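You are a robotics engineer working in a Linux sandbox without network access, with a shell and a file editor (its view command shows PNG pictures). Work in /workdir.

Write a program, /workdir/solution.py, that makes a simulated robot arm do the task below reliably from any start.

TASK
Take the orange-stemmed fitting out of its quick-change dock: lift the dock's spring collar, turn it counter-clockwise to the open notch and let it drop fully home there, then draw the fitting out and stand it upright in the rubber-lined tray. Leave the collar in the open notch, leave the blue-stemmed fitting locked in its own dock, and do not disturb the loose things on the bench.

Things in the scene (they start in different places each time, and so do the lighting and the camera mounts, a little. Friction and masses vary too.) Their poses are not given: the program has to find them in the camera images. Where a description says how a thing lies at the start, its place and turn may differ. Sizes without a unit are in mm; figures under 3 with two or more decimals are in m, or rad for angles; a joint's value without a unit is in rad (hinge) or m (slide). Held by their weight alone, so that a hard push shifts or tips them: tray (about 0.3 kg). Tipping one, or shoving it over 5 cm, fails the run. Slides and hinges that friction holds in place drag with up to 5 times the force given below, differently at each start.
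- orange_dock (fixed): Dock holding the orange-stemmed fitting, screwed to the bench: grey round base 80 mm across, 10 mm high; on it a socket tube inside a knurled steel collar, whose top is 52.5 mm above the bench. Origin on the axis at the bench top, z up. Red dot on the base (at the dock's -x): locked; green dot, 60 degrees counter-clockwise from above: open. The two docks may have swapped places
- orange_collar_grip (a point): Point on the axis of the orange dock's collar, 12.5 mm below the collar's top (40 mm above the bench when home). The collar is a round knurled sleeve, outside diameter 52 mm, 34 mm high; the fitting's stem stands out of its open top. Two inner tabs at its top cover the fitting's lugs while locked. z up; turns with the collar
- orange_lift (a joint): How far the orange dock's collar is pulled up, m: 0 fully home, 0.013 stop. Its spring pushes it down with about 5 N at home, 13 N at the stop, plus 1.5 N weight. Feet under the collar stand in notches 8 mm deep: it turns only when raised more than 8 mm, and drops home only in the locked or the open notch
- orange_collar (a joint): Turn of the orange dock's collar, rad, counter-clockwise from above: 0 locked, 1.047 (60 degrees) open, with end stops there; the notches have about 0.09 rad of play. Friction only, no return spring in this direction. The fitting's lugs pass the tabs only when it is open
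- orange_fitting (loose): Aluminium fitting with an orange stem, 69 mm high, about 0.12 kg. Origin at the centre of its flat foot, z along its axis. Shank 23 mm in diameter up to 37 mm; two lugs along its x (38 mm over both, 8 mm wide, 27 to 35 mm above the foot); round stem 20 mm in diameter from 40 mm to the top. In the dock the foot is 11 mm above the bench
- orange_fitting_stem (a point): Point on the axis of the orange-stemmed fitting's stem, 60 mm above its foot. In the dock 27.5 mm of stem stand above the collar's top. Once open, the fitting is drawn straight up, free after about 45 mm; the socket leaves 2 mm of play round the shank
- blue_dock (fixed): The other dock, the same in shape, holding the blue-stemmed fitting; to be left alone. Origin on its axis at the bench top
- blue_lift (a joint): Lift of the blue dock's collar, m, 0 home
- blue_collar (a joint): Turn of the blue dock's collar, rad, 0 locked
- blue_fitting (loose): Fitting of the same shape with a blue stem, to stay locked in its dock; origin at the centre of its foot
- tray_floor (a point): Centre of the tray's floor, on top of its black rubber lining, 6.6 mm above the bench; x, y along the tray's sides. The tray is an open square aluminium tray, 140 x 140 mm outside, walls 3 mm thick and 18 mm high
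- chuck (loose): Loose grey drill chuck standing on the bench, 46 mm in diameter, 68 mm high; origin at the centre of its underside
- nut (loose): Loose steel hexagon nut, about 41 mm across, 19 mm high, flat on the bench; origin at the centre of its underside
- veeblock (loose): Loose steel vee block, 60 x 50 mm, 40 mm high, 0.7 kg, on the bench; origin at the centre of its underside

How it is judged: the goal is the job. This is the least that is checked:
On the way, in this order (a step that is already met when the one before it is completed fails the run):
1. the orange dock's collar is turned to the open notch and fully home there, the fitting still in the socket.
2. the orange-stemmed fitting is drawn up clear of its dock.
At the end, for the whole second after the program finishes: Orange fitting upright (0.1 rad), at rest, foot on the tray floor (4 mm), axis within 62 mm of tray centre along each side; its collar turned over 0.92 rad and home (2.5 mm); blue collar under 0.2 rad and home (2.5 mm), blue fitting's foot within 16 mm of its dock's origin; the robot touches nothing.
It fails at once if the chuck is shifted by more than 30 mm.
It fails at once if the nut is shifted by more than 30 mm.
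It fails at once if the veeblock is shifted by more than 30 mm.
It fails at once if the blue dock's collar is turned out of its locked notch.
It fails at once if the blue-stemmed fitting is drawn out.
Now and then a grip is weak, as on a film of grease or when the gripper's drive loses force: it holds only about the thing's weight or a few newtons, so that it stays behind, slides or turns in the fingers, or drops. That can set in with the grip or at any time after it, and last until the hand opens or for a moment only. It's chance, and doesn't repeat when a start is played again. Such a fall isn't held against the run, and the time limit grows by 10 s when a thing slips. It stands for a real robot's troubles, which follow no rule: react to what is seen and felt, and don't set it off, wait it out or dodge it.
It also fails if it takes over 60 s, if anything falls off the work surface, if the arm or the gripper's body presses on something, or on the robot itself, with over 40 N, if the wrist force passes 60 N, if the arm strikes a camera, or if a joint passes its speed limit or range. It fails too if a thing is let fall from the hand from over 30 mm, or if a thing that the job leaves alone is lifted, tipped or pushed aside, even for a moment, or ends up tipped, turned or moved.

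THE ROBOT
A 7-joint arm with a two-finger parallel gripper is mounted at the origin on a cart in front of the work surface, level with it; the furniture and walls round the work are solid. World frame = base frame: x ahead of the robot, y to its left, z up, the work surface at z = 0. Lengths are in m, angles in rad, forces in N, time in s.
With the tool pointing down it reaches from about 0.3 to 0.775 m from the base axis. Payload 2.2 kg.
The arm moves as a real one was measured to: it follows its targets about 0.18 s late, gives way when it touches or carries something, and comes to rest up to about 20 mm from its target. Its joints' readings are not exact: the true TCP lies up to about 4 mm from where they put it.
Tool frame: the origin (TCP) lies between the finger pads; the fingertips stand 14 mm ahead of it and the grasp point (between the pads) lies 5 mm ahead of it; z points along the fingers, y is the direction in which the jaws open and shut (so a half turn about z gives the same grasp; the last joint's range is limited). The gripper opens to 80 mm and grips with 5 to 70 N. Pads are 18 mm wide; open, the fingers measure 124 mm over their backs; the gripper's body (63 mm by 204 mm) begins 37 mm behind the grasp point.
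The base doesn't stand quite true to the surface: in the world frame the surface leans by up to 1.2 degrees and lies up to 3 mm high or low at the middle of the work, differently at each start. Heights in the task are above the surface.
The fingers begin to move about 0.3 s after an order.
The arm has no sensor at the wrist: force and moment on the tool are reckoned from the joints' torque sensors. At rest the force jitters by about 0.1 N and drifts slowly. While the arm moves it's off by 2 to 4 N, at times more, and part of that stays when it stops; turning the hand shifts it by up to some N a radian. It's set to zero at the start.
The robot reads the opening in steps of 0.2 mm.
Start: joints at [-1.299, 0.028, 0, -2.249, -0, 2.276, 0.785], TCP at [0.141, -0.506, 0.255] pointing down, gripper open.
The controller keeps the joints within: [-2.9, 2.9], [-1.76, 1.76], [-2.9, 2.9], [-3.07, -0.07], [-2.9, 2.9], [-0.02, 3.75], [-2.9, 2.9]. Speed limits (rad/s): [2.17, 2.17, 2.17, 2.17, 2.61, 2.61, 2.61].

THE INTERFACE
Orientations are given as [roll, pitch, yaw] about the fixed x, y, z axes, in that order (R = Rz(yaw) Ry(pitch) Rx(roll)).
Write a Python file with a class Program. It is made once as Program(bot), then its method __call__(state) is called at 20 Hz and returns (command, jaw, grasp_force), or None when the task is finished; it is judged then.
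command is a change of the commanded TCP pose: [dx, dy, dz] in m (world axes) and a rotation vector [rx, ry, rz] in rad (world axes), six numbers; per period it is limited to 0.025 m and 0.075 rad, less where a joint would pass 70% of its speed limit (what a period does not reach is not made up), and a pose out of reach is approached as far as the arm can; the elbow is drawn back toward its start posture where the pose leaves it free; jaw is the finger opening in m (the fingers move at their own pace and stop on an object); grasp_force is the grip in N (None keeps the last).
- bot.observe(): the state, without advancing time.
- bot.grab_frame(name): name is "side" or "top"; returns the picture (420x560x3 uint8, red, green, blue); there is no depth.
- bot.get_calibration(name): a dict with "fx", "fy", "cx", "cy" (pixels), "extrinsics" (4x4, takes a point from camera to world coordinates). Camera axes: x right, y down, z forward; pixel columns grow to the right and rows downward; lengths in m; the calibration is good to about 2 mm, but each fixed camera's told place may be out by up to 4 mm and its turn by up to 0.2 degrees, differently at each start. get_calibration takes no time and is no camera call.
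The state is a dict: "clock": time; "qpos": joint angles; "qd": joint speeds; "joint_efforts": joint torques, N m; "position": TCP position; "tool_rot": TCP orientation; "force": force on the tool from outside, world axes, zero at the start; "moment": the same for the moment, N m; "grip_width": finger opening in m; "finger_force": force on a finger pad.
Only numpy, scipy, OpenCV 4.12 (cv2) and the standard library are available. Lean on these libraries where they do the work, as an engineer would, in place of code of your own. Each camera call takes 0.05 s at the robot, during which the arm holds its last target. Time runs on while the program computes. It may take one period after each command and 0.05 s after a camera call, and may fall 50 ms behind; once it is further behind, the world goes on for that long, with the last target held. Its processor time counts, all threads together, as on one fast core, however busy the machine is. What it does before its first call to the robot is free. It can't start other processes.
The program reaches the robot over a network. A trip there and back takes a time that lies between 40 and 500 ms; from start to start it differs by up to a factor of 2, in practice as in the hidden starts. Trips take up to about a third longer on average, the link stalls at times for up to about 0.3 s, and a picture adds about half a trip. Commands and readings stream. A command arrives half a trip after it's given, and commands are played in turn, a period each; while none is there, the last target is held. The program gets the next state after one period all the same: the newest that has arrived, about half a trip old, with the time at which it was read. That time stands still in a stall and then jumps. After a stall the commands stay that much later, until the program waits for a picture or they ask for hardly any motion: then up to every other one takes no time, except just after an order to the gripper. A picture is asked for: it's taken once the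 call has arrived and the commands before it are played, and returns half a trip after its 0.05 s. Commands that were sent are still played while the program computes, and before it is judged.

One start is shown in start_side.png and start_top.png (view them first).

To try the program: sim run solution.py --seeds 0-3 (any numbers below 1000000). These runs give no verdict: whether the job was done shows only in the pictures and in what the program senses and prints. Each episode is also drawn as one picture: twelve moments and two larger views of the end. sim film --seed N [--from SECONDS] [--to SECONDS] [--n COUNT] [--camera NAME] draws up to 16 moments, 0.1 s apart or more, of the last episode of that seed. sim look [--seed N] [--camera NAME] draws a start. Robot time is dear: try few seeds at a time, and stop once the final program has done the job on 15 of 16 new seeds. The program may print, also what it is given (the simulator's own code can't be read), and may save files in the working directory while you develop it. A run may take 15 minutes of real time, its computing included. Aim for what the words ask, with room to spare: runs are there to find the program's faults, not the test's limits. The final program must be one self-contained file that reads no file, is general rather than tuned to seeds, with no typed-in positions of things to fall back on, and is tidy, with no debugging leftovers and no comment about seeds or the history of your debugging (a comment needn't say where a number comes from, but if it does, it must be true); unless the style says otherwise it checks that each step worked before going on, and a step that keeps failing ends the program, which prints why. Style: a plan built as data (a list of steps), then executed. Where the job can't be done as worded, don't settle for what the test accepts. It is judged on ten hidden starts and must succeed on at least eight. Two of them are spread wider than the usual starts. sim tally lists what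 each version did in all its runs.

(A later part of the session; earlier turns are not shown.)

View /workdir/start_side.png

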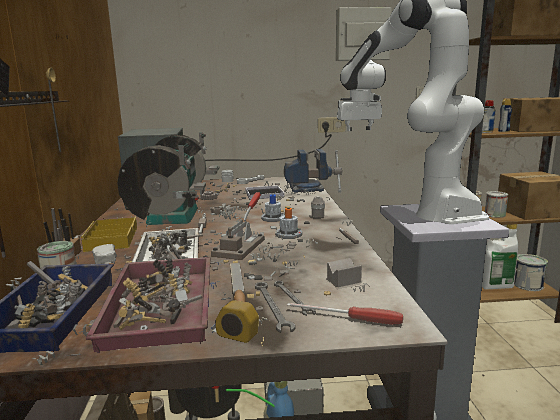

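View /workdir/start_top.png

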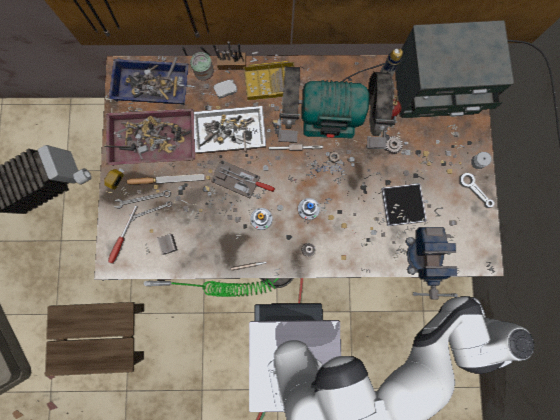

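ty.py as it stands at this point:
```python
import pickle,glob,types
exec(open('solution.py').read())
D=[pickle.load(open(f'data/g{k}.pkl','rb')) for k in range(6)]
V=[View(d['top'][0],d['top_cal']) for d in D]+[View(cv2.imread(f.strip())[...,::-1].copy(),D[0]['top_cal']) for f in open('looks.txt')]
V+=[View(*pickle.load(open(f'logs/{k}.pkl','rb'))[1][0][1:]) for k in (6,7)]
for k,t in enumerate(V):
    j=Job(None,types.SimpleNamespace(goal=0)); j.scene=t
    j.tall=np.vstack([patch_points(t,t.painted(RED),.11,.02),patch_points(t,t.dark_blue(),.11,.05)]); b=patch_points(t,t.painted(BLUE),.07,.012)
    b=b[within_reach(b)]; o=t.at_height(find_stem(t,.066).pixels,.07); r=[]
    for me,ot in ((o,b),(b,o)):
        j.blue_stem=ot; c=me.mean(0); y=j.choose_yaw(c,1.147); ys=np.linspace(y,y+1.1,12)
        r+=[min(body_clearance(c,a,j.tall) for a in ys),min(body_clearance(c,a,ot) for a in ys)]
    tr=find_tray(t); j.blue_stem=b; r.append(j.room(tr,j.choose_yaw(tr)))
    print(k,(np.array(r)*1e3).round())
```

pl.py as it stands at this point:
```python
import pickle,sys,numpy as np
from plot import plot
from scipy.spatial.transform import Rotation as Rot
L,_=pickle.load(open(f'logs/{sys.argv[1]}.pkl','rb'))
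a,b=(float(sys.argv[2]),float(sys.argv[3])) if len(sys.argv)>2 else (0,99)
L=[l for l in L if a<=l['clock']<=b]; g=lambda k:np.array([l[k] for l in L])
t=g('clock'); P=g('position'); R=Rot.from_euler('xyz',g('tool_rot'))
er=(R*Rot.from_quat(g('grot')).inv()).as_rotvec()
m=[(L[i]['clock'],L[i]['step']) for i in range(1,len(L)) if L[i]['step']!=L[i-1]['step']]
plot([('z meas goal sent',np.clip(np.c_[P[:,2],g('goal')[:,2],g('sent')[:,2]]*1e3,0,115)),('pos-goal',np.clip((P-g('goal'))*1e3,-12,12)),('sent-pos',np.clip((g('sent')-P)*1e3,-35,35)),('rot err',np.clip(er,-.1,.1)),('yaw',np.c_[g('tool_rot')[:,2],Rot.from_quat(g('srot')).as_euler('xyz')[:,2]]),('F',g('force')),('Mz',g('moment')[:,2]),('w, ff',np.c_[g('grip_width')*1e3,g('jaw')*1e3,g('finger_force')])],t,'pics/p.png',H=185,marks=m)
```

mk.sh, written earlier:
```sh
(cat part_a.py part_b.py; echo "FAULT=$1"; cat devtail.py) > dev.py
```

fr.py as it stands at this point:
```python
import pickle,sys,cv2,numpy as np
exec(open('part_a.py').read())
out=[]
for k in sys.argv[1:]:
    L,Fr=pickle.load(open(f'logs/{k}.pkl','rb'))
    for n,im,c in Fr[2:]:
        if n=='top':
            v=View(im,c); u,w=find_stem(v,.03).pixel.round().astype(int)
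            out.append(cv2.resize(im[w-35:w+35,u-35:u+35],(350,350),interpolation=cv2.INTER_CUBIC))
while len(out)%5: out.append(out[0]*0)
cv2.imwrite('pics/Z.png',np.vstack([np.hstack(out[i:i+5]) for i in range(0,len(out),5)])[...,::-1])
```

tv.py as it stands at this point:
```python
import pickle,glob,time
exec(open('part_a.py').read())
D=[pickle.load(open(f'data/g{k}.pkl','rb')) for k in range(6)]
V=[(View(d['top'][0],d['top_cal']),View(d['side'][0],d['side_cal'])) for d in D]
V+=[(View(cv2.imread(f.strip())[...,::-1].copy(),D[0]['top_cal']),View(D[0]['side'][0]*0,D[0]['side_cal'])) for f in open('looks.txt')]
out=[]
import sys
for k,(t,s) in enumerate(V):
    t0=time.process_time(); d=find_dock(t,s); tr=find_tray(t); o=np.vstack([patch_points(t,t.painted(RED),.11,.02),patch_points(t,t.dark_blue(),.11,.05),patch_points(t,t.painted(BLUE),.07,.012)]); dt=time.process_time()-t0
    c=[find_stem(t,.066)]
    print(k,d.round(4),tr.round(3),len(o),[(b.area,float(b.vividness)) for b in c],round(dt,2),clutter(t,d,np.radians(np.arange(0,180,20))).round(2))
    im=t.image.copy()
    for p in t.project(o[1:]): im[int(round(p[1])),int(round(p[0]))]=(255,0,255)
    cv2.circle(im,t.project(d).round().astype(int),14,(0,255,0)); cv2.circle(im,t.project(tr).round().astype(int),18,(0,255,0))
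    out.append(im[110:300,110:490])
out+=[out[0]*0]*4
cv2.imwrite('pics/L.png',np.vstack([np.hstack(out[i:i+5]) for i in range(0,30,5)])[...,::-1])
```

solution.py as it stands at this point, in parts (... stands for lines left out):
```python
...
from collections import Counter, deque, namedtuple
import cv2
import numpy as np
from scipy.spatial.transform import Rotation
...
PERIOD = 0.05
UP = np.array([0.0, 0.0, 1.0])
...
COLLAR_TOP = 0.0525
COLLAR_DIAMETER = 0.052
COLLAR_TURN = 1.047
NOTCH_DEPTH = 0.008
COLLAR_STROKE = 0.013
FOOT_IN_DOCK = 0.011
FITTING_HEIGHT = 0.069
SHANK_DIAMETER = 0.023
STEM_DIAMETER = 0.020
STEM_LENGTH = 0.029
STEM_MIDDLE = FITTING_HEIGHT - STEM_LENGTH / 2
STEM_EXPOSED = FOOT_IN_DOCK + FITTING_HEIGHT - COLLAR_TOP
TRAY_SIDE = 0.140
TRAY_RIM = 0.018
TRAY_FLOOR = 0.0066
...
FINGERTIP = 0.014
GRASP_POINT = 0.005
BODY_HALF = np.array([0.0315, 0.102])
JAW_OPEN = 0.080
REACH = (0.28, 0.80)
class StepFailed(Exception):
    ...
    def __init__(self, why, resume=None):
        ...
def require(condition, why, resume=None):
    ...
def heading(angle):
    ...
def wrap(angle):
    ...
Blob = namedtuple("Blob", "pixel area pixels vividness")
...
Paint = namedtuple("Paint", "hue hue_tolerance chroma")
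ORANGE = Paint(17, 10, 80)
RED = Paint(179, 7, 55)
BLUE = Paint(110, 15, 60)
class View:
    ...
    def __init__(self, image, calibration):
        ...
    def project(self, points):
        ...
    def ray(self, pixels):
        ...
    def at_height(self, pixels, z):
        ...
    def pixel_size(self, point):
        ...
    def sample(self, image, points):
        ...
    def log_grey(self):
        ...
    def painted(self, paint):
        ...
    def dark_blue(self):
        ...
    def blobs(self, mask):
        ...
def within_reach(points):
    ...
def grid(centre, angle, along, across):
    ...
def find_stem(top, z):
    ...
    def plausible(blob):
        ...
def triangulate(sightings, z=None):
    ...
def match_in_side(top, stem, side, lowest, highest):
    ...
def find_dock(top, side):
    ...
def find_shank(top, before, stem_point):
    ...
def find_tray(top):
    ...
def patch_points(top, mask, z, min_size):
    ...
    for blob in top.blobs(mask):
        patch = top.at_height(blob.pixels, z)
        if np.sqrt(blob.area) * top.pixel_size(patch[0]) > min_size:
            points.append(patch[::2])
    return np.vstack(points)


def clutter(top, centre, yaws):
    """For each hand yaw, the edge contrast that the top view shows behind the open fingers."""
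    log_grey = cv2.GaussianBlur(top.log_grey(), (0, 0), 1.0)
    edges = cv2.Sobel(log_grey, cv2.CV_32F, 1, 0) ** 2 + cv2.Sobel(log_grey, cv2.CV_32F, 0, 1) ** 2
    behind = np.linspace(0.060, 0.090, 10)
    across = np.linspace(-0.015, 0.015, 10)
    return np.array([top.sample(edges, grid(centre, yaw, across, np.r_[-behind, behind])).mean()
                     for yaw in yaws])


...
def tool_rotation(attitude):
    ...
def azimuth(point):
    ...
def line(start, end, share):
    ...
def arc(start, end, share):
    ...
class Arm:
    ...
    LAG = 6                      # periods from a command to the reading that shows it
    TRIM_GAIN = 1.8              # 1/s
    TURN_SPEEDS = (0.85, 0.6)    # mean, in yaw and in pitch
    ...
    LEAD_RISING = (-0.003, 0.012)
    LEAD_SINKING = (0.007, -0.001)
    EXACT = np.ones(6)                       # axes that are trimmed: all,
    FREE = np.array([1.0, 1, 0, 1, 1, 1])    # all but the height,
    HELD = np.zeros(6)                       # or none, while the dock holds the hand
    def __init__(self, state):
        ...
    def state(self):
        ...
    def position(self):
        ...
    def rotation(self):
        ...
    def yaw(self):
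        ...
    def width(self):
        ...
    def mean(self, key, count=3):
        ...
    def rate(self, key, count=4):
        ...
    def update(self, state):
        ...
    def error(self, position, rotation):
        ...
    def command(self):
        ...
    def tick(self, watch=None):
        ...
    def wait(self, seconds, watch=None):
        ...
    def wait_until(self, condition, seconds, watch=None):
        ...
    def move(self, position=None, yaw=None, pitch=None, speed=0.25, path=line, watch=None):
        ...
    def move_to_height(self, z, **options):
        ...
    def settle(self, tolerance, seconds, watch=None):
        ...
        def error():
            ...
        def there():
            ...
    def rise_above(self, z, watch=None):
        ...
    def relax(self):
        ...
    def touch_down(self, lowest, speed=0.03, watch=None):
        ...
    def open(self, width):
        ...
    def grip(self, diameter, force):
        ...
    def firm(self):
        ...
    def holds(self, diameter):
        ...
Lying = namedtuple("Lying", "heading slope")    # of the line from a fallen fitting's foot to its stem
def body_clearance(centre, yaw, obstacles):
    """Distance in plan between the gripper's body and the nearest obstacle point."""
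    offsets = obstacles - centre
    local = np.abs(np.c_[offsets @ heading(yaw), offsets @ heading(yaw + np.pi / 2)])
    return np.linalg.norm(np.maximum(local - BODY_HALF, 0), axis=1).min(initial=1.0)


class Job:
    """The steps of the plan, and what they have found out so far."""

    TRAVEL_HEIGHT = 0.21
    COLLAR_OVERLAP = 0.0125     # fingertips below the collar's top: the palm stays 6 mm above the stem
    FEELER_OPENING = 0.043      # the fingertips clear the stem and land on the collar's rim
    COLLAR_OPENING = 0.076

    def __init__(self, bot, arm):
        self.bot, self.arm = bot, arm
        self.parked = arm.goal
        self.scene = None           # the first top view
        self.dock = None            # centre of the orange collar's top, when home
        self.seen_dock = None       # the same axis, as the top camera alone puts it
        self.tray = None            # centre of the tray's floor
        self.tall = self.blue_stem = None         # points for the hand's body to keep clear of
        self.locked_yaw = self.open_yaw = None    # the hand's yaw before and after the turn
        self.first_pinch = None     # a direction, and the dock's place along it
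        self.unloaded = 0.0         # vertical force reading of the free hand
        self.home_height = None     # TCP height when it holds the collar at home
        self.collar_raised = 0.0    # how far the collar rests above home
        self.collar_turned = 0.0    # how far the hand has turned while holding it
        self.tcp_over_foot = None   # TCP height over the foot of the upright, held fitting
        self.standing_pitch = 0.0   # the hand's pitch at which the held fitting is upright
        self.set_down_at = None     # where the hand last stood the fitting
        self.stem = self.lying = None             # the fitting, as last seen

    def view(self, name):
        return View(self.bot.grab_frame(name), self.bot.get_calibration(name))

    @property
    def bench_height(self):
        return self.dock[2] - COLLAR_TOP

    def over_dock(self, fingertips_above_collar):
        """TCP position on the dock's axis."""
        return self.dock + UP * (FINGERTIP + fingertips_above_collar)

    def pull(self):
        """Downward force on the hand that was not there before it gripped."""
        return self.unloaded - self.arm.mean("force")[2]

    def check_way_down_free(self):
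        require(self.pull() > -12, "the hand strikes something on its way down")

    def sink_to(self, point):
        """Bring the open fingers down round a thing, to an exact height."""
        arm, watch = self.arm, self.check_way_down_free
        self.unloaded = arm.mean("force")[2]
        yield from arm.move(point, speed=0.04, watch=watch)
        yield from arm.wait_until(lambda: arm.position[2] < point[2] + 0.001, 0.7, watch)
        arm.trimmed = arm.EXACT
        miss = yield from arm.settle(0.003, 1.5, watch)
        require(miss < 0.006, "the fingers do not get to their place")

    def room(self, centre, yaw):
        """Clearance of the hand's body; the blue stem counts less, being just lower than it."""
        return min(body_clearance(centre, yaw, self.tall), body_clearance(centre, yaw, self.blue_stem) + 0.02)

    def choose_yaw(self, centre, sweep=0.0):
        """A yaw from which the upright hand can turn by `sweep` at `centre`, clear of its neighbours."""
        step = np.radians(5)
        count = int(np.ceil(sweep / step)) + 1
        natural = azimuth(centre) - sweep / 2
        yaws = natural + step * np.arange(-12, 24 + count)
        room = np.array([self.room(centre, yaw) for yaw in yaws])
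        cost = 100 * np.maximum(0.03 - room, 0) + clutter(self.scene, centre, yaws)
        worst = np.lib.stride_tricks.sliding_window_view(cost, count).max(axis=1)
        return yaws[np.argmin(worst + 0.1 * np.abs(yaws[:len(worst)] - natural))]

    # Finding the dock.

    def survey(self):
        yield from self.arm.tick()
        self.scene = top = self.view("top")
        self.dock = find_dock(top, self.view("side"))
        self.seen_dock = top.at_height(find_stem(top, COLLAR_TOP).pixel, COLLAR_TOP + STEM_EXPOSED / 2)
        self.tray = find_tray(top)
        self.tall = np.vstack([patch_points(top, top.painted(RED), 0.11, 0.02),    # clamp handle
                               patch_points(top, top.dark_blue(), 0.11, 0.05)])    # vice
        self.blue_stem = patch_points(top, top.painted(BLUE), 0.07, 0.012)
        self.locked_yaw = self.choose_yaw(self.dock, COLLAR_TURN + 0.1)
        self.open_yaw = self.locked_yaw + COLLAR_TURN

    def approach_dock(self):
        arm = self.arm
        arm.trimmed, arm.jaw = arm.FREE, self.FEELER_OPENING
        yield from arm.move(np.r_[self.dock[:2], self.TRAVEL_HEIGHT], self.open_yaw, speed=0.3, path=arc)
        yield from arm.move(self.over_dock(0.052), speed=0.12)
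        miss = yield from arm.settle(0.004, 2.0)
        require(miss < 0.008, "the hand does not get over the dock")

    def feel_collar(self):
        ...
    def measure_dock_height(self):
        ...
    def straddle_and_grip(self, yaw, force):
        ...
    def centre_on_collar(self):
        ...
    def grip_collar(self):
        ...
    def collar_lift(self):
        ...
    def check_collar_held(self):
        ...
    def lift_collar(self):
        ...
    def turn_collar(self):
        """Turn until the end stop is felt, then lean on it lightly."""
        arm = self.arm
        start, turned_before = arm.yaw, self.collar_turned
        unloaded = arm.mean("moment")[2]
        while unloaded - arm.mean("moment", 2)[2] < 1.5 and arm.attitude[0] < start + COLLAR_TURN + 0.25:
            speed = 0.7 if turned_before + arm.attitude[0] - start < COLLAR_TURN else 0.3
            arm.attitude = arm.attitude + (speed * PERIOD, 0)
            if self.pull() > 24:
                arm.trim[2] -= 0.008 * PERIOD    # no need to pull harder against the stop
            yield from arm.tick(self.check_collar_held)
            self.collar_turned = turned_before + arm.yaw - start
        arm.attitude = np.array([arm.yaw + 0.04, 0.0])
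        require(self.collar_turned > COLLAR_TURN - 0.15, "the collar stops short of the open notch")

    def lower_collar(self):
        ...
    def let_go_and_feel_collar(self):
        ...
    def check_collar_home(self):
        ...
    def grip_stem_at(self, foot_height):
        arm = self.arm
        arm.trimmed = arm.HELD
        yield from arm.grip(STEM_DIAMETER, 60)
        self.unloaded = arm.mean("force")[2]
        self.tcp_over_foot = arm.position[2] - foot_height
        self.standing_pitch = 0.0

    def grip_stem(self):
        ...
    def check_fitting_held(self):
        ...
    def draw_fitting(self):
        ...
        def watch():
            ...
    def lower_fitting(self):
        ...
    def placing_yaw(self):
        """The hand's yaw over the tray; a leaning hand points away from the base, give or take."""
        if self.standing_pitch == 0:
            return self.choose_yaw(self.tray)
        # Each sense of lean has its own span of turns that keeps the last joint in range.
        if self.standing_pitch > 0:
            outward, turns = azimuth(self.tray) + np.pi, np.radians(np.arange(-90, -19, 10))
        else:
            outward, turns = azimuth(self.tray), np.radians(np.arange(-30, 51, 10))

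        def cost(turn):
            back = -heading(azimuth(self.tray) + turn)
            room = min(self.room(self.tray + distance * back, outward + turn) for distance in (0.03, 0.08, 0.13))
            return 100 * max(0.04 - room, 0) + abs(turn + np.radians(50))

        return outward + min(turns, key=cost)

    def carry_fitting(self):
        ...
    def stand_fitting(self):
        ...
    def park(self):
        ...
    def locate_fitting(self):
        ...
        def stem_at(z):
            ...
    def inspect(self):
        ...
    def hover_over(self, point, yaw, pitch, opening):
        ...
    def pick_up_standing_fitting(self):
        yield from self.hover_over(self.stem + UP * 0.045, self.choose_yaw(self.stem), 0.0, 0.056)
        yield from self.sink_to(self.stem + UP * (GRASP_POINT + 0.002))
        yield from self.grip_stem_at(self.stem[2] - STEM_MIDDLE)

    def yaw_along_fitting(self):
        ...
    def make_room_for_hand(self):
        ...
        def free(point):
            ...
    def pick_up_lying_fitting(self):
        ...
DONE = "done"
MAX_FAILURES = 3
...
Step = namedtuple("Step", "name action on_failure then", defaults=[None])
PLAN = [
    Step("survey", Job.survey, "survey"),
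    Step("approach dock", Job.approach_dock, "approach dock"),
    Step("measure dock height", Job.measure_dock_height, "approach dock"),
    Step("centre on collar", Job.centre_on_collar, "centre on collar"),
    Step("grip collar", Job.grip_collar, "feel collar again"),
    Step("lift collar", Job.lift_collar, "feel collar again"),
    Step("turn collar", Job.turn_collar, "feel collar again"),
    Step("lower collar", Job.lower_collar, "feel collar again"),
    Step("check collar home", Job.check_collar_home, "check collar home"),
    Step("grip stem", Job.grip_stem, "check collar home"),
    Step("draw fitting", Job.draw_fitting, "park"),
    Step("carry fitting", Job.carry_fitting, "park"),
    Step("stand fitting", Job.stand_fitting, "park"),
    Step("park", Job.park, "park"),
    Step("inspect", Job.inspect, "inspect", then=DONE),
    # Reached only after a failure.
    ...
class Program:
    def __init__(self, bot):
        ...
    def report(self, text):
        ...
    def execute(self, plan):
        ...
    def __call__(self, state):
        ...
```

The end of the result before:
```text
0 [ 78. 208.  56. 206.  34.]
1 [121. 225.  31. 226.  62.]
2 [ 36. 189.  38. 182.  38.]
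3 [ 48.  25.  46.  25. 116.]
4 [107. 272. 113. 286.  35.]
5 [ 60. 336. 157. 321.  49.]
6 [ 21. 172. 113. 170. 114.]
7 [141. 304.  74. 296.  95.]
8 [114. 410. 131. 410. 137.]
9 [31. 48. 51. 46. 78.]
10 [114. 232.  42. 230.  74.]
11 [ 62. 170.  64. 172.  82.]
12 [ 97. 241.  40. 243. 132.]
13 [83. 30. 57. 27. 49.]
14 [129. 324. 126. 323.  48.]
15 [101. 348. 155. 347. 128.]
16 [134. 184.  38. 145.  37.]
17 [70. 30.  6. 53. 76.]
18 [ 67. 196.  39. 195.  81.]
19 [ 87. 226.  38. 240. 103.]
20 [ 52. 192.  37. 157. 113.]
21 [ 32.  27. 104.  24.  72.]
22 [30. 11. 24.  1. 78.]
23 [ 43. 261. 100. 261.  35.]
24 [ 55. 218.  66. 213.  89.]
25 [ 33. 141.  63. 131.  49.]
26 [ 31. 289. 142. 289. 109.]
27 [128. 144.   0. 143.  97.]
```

```bash
cd /workdir; cat > ty2.py <<'E'
import pickle,glob,types
exec(open('solution.py').read())
Fr=pickle.load(open('logs/7.pkl','rb'))[1]; t=View(*Fr[0][1:]); s=View(*Fr[1][1:])
b=patch_points(t,t.painted(BLUE),.066,.012); c=b[within_reach(b)].mean(0); r=patch_points(t,t.painted(RED),.11,.02); r=r[np.linalg.norm(r-c,axis=1)<.2]
print(c, np.linalg.norm((r-c)[:,:2],axis=1).min())
print([(a,round(body_clearance(c,np.radians(a),r)*1e3)) for a in range(0,180,10)])
u,v=t.project(c).round().astype(int); A=cv2.resize(t.image[v-40:v+30,u-50:u+20],(700,700),interpolation=cv2.INTER_CUBIC)
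u,v=s.project(c).round().astype(int); B=cv2.resize(s.image[v-35:v+35,u-45:u+25],(700,700),interpolation=cv2.INTER_CUBIC)
cv2.imwrite('pics/Z.png',np.hstack([A,B])[...,::-1])
E
python3 ty2.py
```

View /workdir/pics/Z.png

```text
[0.57410048 0.04541754 0.066     ] 0.0389062597765602
[(0, 0), (10, 0), (20, 2), (30, 5), (40, 7), (50, 7), (60, 4), (70, 1), (80, 0), (90, 0), (100, 0), (110, 0), (120, 0), (130, 0), (140, 0), (150, 0), (160, 0), (170, 0)]
```

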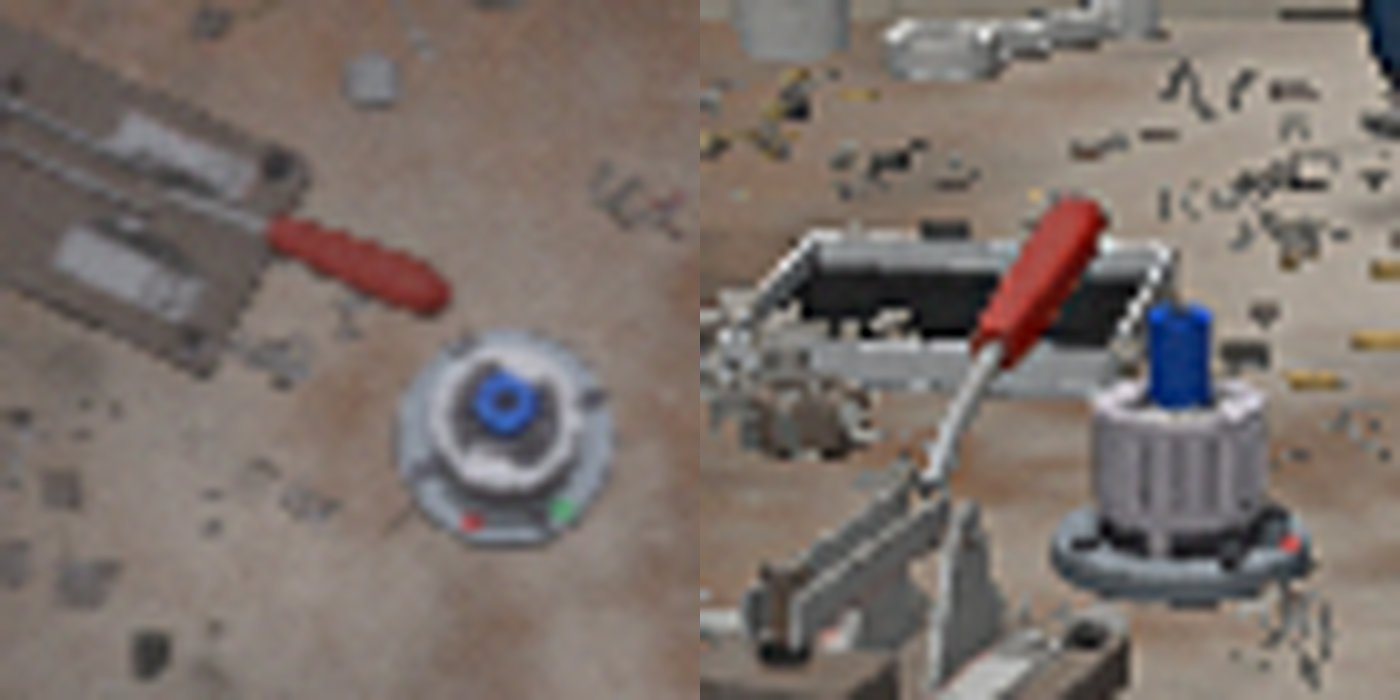

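```bash
cd /workdir; python3 - <<'E'
s=open('part_b.py').read()
def rep(a,b,n=1):
    global s
    assert s.count(a)==n,(a,s.count(a)); s=s.replace(a,b)
a=s.index("    def choose_yaw"); b=s.index("    # Finding the dock.")
s=s[:a]+'''    def choose_attitude(self, centre, sweep=0.0, pitches=(0.0,)):
        """A yaw and pitch from which the hand can turn by `sweep` at `centre`, clear of its neighbours."""
        step = np.radians(5)
        count = int(np.ceil(sweep / step)) + 1
        natural = azimuth(centre) - sweep / 2
        yaws = natural + step * np.arange(-12, 24 + count)
        busy = clutter(self.scene, centre, yaws)
        choices = []
        for pitch in pitches:
            room = np.array([self.room(centre + 0.06 * pitch * heading(yaw), yaw) for yaw in yaws])
            cost = 100 * np.maximum(0.03 - room, 0) + busy
            worst = np.lib.stride_tricks.sliding_window_view(cost, count).max(axis=1)
            choices += [(value + 0.1 * abs(yaw - natural) + 4 * abs(pitch), yaw, pitch)
                        for value, yaw in zip(worst, yaws)]
        return min(choices)[1:]

'''+s[b:]
rep("self.locked_yaw = self.choose_yaw(self.dock, COLLAR_TURN + 0.1)","self.locked_yaw, self.dock_pitch = self.choose_attitude(self.dock, COLLAR_TURN + 0.1, self.DOCK_PITCHES)")
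rep("    COLLAR_OPENING = 0.076\n","    COLLAR_OPENING = 0.076\n    DOCK_PITCHES = (0.0, 0.28, -0.28)    # collar and stem are round, so the hand may lean off a neighbour\n")
rep("        self.first_pinch = None ","        self.dock_pitch = 0.0       # the hand's lean at the dock\n        self.first_pinch = None ")
rep("yield from arm.move(np.r_[self.dock[:2], self.TRAVEL_HEIGHT], self.open_yaw, speed=0.3, path=arc)","yield from arm.move(np.r_[self.dock[:2], self.TRAVEL_HEIGHT], self.open_yaw, self.dock_pitch,\n                            speed=0.3, path=arc)")
rep("arm.attitude = np.array([arm.yaw + 0.04, 0.0])","arm.attitude = np.array([arm.yaw + 0.04, self.dock_pitch])")
rep("        self.standing_pitch = 0.0\n","        self.standing_pitch = arm.attitude[1]\n")
rep("return self.choose_yaw(self.tray)","return self.choose_attitude(self.tray)[0]")
rep("self.choose_yaw(self.stem), 0.0, 0.056","*self.choose_attitude(self.stem), 0.056")
open('part_b.py','w').write(s)
E
cat part_a.py part_b.py > solution.py
for s in $(seq 100 179); do echo $s $(sim look --seed $s --camera top | awk '{print $2}'); done > looks2.txt
cat > ty.py <<'E'
import pickle,glob,types
exec(open('solution.py').read())
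cal=pickle.load(open('data/g0.pkl','rb'))['top_cal']; out=[]
for ln in open('looks2.txt'):
    k,f=ln.split(); t=View(cv2.imread(f)[...,::-1].copy(),cal)
    j=Job(None,types.SimpleNamespace(goal=0)); j.scene=t
    j.tall=np.vstack([patch_points(t,t.painted(RED),.11,.02),patch_points(t,t.dark_blue(),.11,.05)]); b=patch_points(t,t.painted(BLUE),.07,.012)
    b=b[within_reach(b)]; st=find_stem(t,.066); o=t.at_height(st.pixels,.07); r=[]
    for me,ot in ((o,b),(b,o)):
        j.blue_stem=ot; c=me.mean(0); y,p=j.choose_attitude(c,1.147,j.DOCK_PITCHES); ys=np.linspace(y,y+1.1,12)
        r+=[p,min(body_clearance(c+.06*p*heading(a),a,j.tall) for a in ys),min(body_clearance(c+.06*p*heading(a),a,ot) for a in ys)]
    tr=find_tray(t); j.blue_stem=b; r.append(j.room(tr,j.choose_attitude(tr)[0]))
    if r[0] or r[3] or min(r[1],r[2],r[6])<.025 or st.vividness<135: print(k,(np.array(r)*1e3).round(),o.mean(0).round(2),st.vividness)
    im=t.image.copy(); cv2.circle(im,st.pixel.round().astype(int),14,(0,255,0),2); cv2.circle(im,t.project(tr).round().astype(int),14,(0,255,255),2)
    im=cv2.resize(im[130:290,130:480],None,fx=.68,fy=.68,interpolation=cv2.INTER_AREA); cv2.putText(im,k,(2,12),0,.45,(255,255,0)); out.append(im)
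cv2.imwrite('pics/L.png',np.vstack([np.hstack(out[i:i+8]) for i in range(0,80,8)])[...,::-1])
E
python3 ty.py
```

View /workdir/pics/L.png

```text
103 [-280.   26.  197.    0.  115.  184.  143.] [0.59 0.03 0.07] 169.5
111 [ 0. 23. 72.  0.  0. 69. 69.] [0.49 0.06 0.07] 189.5
117 [-280.   24.  122.    0.  128.  141.   54.] [0.54 0.08 0.07] 215.0
127 [  0.  30.  16.   0.  37.  28. 147.] [0.46 0.09 0.07] 166.0
130 [ 0. 40. 24.  0. 71. 22. 37.] [0.51 0.07 0.07] 147.5
157 [ 0.  0. 73.  0. 71. 74. 44.] [0.58 0.06 0.07] 180.0
162 [-280.   32.  127.    0.  128.  132.   47.] [0.53 0.03 0.07] 175.0
163 [   0.   49.   47. -280.   30.   49.   55.] [0.48 0.16 0.07] 174.5
164 [ 0. 33. 17.  0. 29. 20. 79.] [0.49 0.13 0.07] 179.5
167 [  0.  87. 177. 280.  32. 207.  92.] [0.52 0.3  0.07] 185.5
176 [-280.   32.   84.    0.   48.   80.   29.] [0.53 0.07 0.07] 164.25
```

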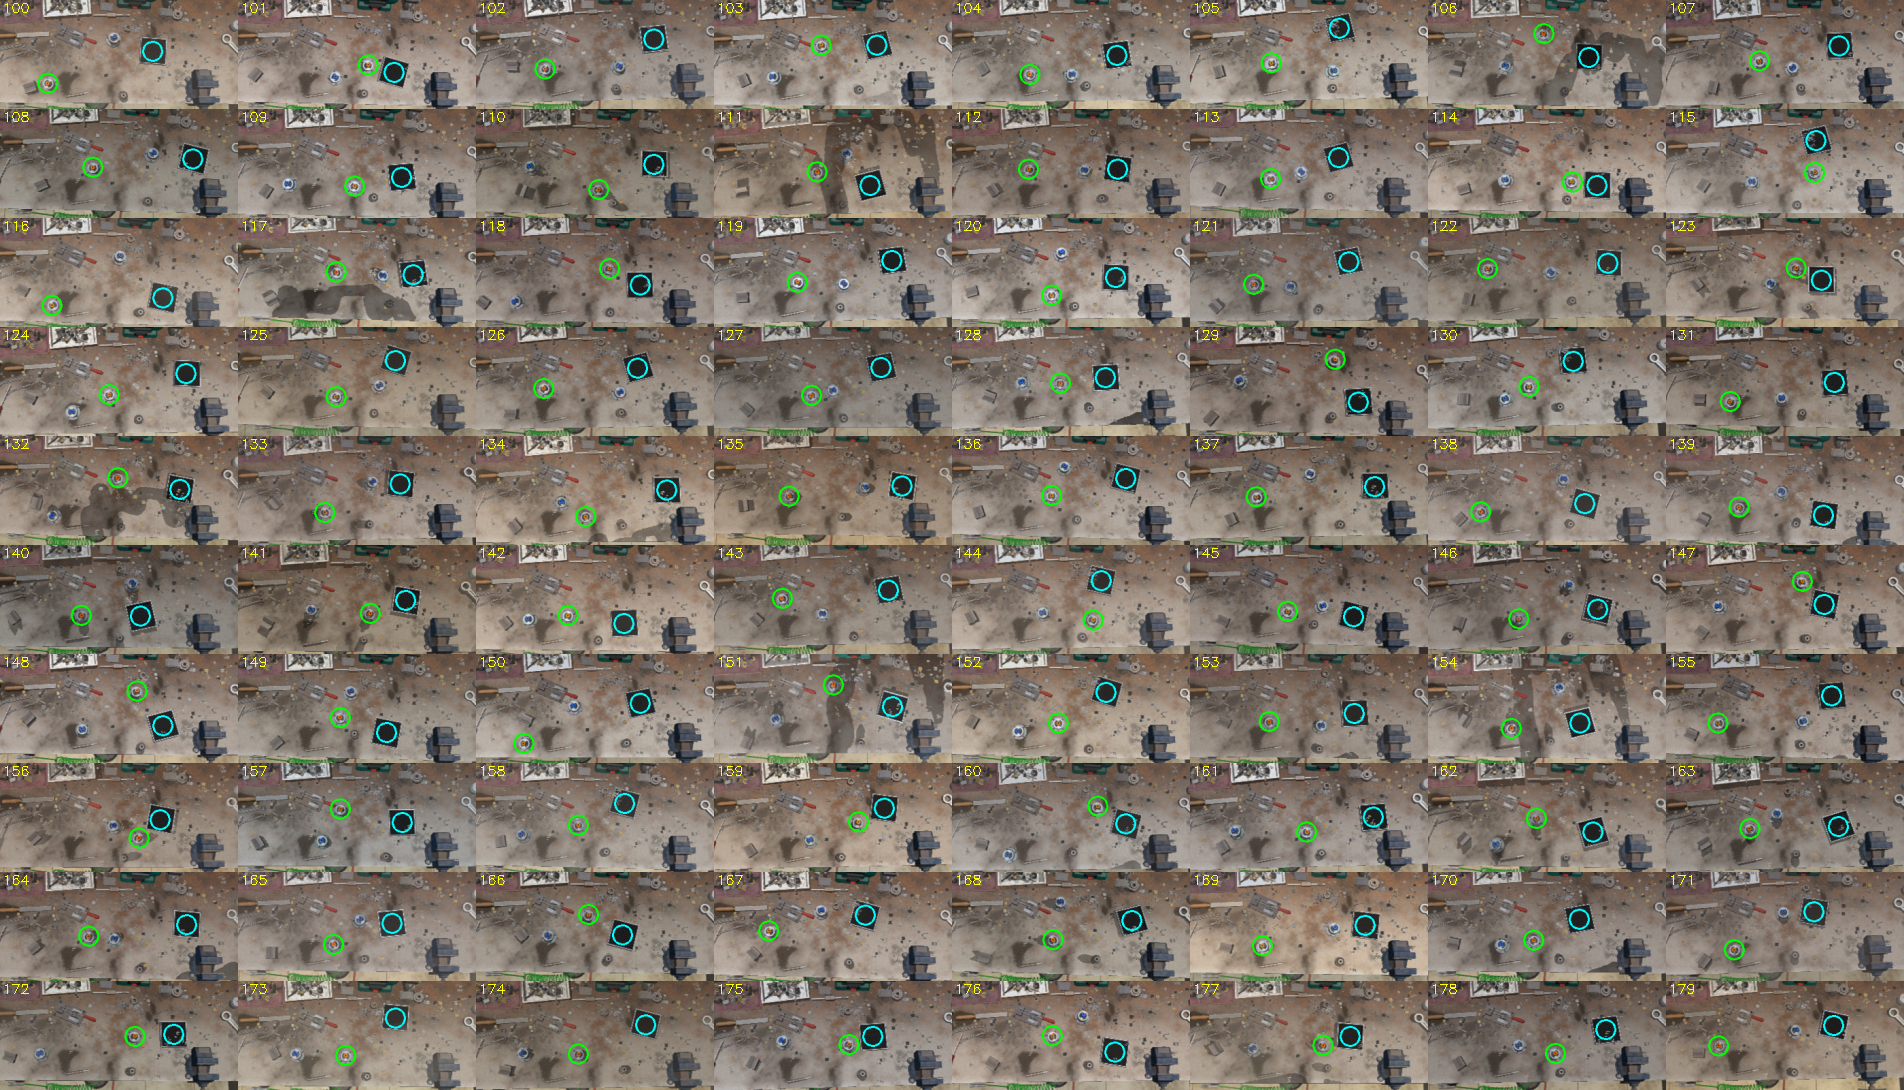

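```bash
cd /workdir; python3 - <<'E'
s=open('part_b.py').read()
def rep(a,b,n=1):
    global s
    assert s.count(a)==n,(a,s.count(a)); s=s.replace(a,b)
rep('''and the nearest obstacle point."""''','''and the nearest obstacle point; negative inside it."""''')
rep('''    local = np.abs(np.c_[offsets @ heading(yaw), offsets @ heading(yaw + np.pi / 2)])
    return np.linalg.norm(np.maximum(local - BODY_HALF, 0), axis=1).min(initial=1.0)
''','''    gaps = np.abs(np.c_[offsets @ heading(yaw), offsets @ heading(yaw + np.pi / 2)]) - BODY_HALF
    return (np.linalg.norm(np.maximum(gaps, 0), axis=1) + np.minimum(gaps.max(axis=1), 0)).min(initial=1.0)
''')
rep('''        self.tall = np.vstack([patch_points(top, top.painted(RED), 0.11, 0.02),    # clamp handle
                               patch_points(top, top.dark_blue(), 0.11, 0.05)])    # vice
        self.blue_stem = patch_points(top, top.painted(BLUE), 0.07, 0.012)
''','''        self.tall, self.blue_stem = find_obstacles(top, self.dock)
''')
rep("DOCK_PITCHES = (0.0, 0.28, -0.28)    # collar and stem are round, so the hand may lean off a neighbour","DOCK_PITCHES = (0.0, 0.25, -0.25, 0.45, -0.45)    # the collar is round: the hand may lean off a neighbour")
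rep("0.06 * pitch * heading(yaw)","0.06 * np.tan(pitch) * heading(yaw)")
open('part_b.py','w').write(s)
s=open('part_a.py').read()
rep('def clutter(','''def find_obstacles(top, dock):
    """Points of the things as high as the hand's body (clamp handle, vice, grinder), and of the blue stem."""
    blue_stem = patch_points(top, top.painted(BLUE), 0.07, 0.012)
    blue_stem = blue_stem[within_reach(blue_stem)]
    machines = patch_points(top, top.dark_blue(), 0.11, 0.05)
    docks = np.vstack([dock, blue_stem])    # in shade a dock looks dark blue too
    from_docks = np.linalg.norm(machines[:, None, :2] - docks[None, :, :2], axis=2).min(axis=1)
    return np.vstack([patch_points(top, top.painted(RED), 0.11, 0.02), machines[from_docks > 0.07]]), blue_stem


def clutter(''')
open('part_a.py','w').write(s)
s=open('ty.py').read()
rep("j.tall=np.vstack([patch_points(t,t.painted(RED),.11,.02),patch_points(t,t.dark_blue(),.11,.05)]); b=patch_points(t,t.painted(BLUE),.07,.012)","j.tall,b=find_obstacles(t,t.at_height(find_stem(t,.066).pixel,.066))")
open('ty.py','w').write(s)
E
cat part_a.py part_b.py > solution.py; python3 ty.py; sh mk.sh None; sim run dev.py --seeds 157; sim run dev.py --seeds 117; python3 pl.py 13
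```

View /workdir/pics/p.png

```text
103 [-250.   24.  196.    0.  115.  184.  143.] [0.59 0.03 0.07] 169.5
117 [-450.   33.  117.    0.  128.  141.   54.] [0.54 0.08 0.07] 215.0
127 [  0.  30.  16.   0.  37.  28. 147.] [0.46 0.09 0.07] 166.0
130 [ 0. 40. 24.  0. 71. 22. 37.] [0.51 0.07 0.07] 147.5
150 [   0.  140.  206. -450.   14.  197.   94.] [0.36 0.34 0.07] 156.75
157 [-450.   18.   66.    0.   71.   74.   44.] [0.58 0.06 0.07] 180.0
162 [-250.   30.  128.    0.  128.  132.   47.] [0.53 0.03 0.07] 175.0
163 [   0.   49.   47. -250.   29.   49.   55.] [0.48 0.16 0.07] 174.5
164 [ 0. 33. 17.  0. 29. 20. 79.] [0.49 0.13 0.07] 179.5
167 [  0.  87. 177. 250.  30. 206.  92.] [0.52 0.3  0.07] 185.5
176 [-250.   30.   84.    0.   48.   80.   29.] [0.53 0.07 0.07] 164.25
seed 157: ran (46.23 s, 0.45 s of it while the program computed)
  peaks (forces smoothed over 0.04 s; joint_speed as a share of its limit): {'wrist_N': 31.15, 'joint_speed': 0.71}
  printed:
    /workdir/logs/13.pkl
     17.4 s  'turn collar' failed: the collar stops short of the open notch; going on with 'feel collar again'
     44.7 s  done: the collar is home in the open notch and the fitting stands in the tray
    approach dock 0.0 | measure dock height 5.6 | centre on collar 7.6 | grip collar 10.3 | lift collar 14.2 | turn collar 15.8 | feel collar again 17.4 | grip collar 20.0 | lift collar 25.2 | turn collar 27.0 | lower collar 27.7 | check collar home 28.8 | grip stem 32.0 | draw fitting 33.0 | carry fitting 34.7 | stand fitting 37.8 | park 42.1 | inspect 44.4
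    dock [0.591 0.042 0.053] seen [0.5923 0.0343 0.0662] tray [ 0.531 -0.297  0.007] raised 0.0017 turned 1.018 yaw 0.71 stem [ 0.53229498 -0.30529555  0.0615696 ]
seed 157 drawn, picture: /workdir/pics/film_21_157.png
1 run
seed 117: ran (50.89 s, 0.51 s of it while the program computed)
  peaks (forces smoothed over 0.04 s; joint_speed as a share of its limit): {'wrist_N': 32.1, 'joint_speed': 0.72}
  printed:
    /workdir/logs/14.pkl
     14.2 s  'grip collar' failed: the fingers do not get to their place; going on with 'feel collar again'
     31.8 s  'draw fitting' failed: the fitting has slipped from the fingers; going on with 'check collar home'
     49.2 s  done: the collar is home in the open notch and the fitting stands in the tray
    approach dock 0.0 | measure dock height 4.8 | centre on collar 6.8 | grip collar 10.4 | feel collar again 14.2 | grip collar 17.2 | lift collar 21.2 | turn collar 22.5 | lower collar 24.6 | check collar home 25.6 | grip stem 29.5 | draw fitting 30.7 | check collar home 31.8 | grip stem 35.9 | draw fitting 37.0 | carry fitting 38.9 | stand fitting 41.4 | park 46.6 | inspect 48.9
    dock [0.5398 0.0906 0.0558] seen [0.5375 0.0899 0.0662] tray [ 0.543 -0.319  0.007] raised -0.0002 turned 1.049 yaw -0.49 stem [ 0.54317056 -0.32596939  0.06442589]
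seed 117 drawn, picture: /workdir/pics/film_22_117.png
1 run
```

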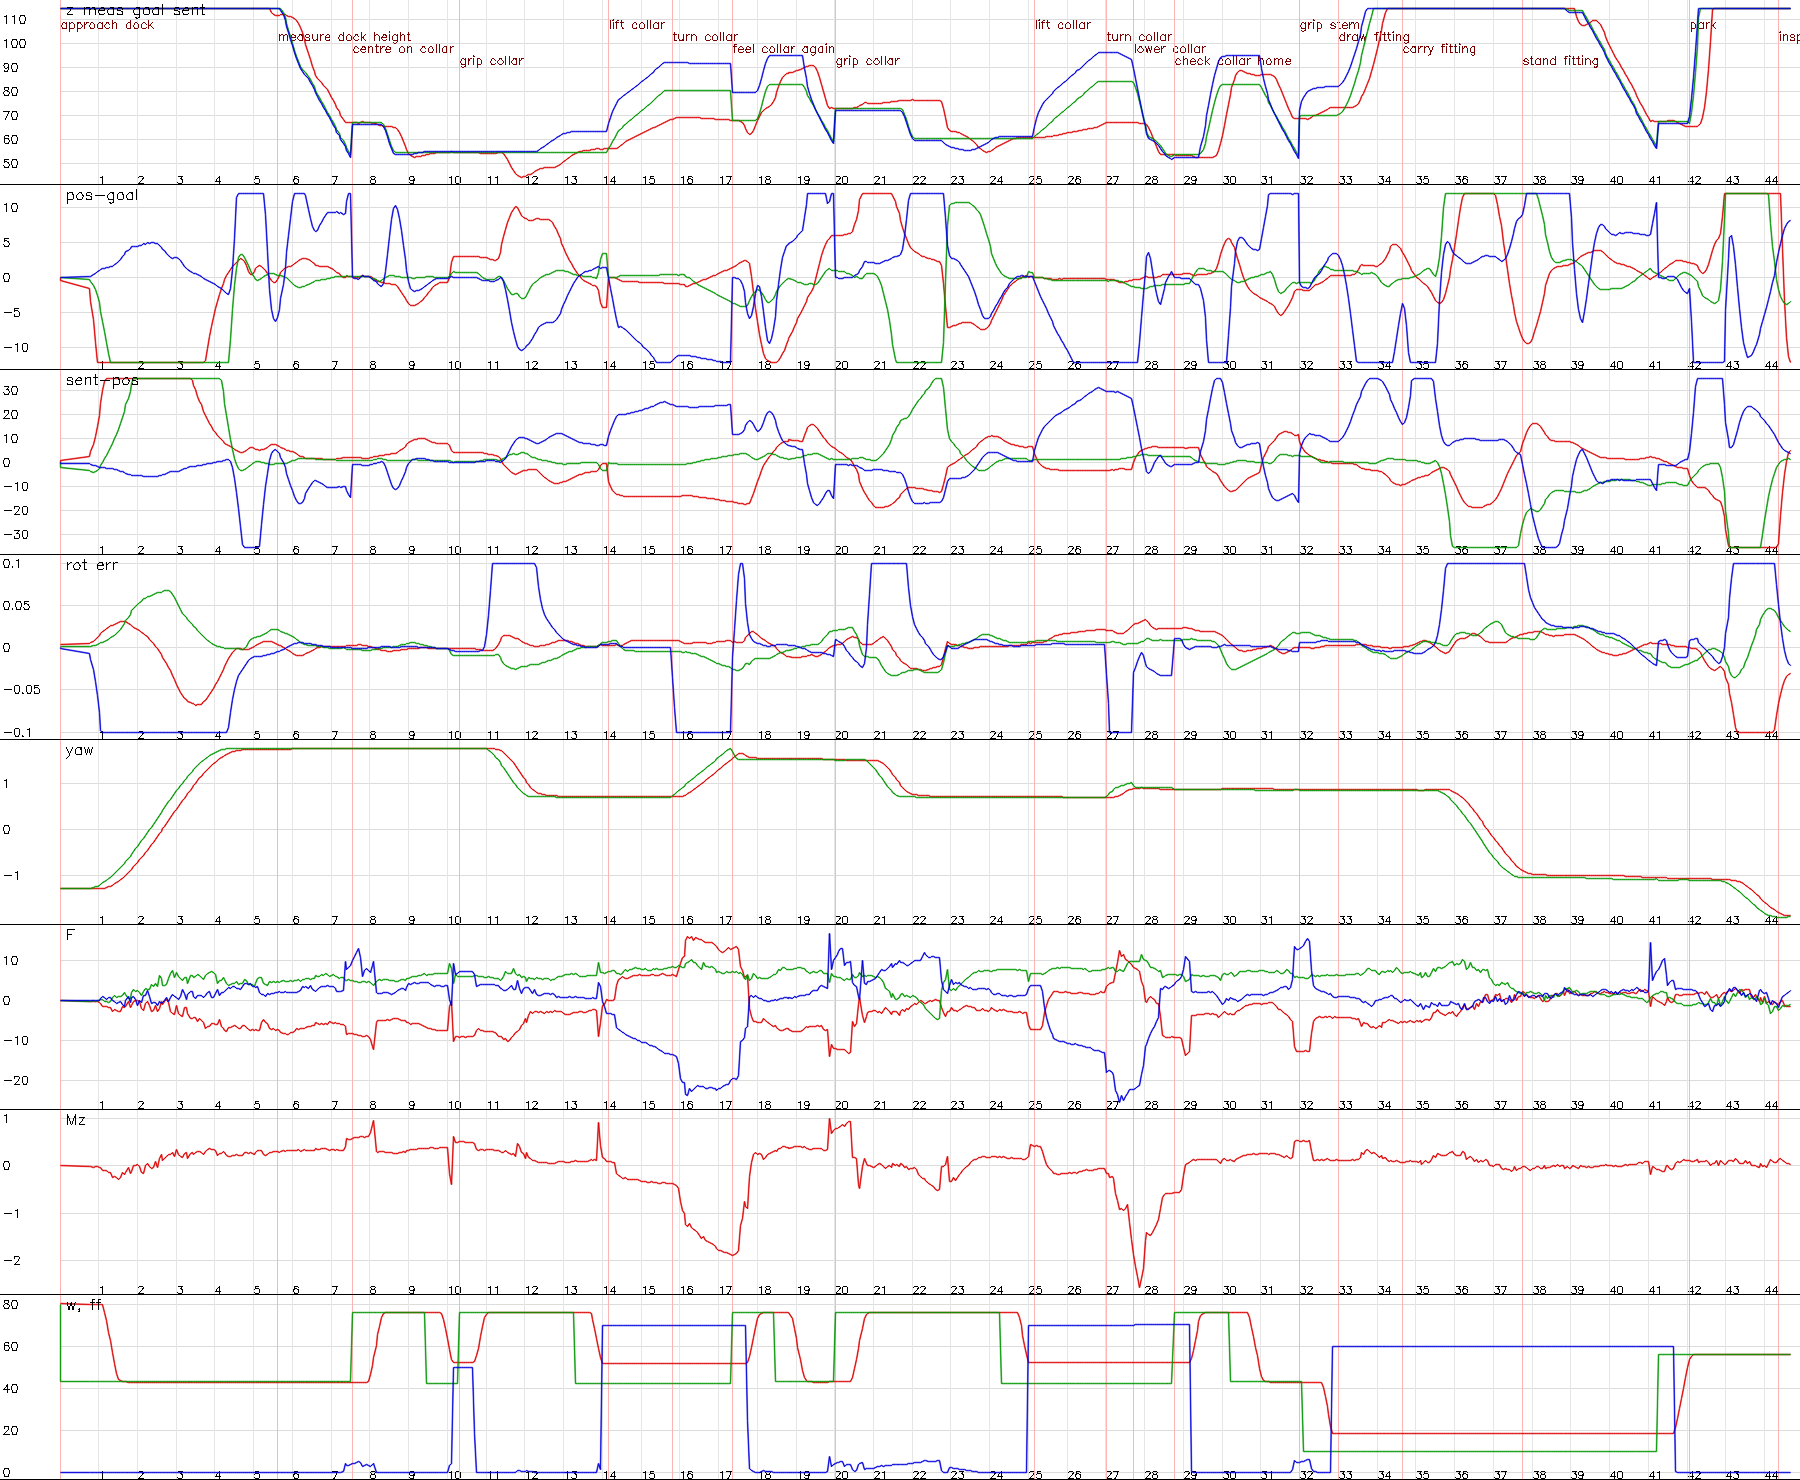

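```bash
cd /workdir; python3 pl.py 14; python3 - <<'E'
import pickle,numpy as np
from scipy.spatial.transform import Rotation as R
lim=np.array([2.17]*4+[2.61]*3)
for k in (2,3,11,12,13,14):
    L,_=pickle.load(open(f'/workdir/logs/{k}.pkl','rb'))
    F=np.array([l['force'] for l in L]);M=np.array([l['moment'] for l in L]);Z=R.from_euler('xyz',[l['tool_rot'] for l in L]).apply([0,0,1])
    dF=np.diff(F,axis=0);dM=np.diff(M,axis=0); c=np.cross(Z[1:],dF); m=(np.linalg.norm(c,axis=1)>3)
    d={}
    for l in L:
        v=np.abs(l['qd'])/lim
        if v.max()>max(.5,d.get(l['step'],(0,))[0]): d[l['step']]=(round(float(v.max()),2),int(v.argmax()),round(l['clock'],1))
    print(k,m.sum(),np.median((c[m]*dM[m]).sum(1)/(c[m]**2).sum(1)),d)
E
```

View /workdir/pics/p.png

```text
2 13 0.23107934700681984 {}
3 17 0.2498797578864192 {}
11 37 0.21437862413293352 {'pick up lying fitting': (0.7, 4, 43.6), 'carry fitting': (0.64, 4, 54.8)}
12 15 0.22440992957863004 {'carry fitting': (0.56, 3, 30.6), 'stand fitting': (0.56, 3, 30.7)}
13 25 0.23206310162354787 {'carry fitting': (0.71, 6, 36.9)}
14 11 0.24131304880272195 {'grip collar': (0.72, 0, 12.3), 'turn collar': (0.55, 0, 24.3), 'carry fitting': (0.64, 6, 40.9)}
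```

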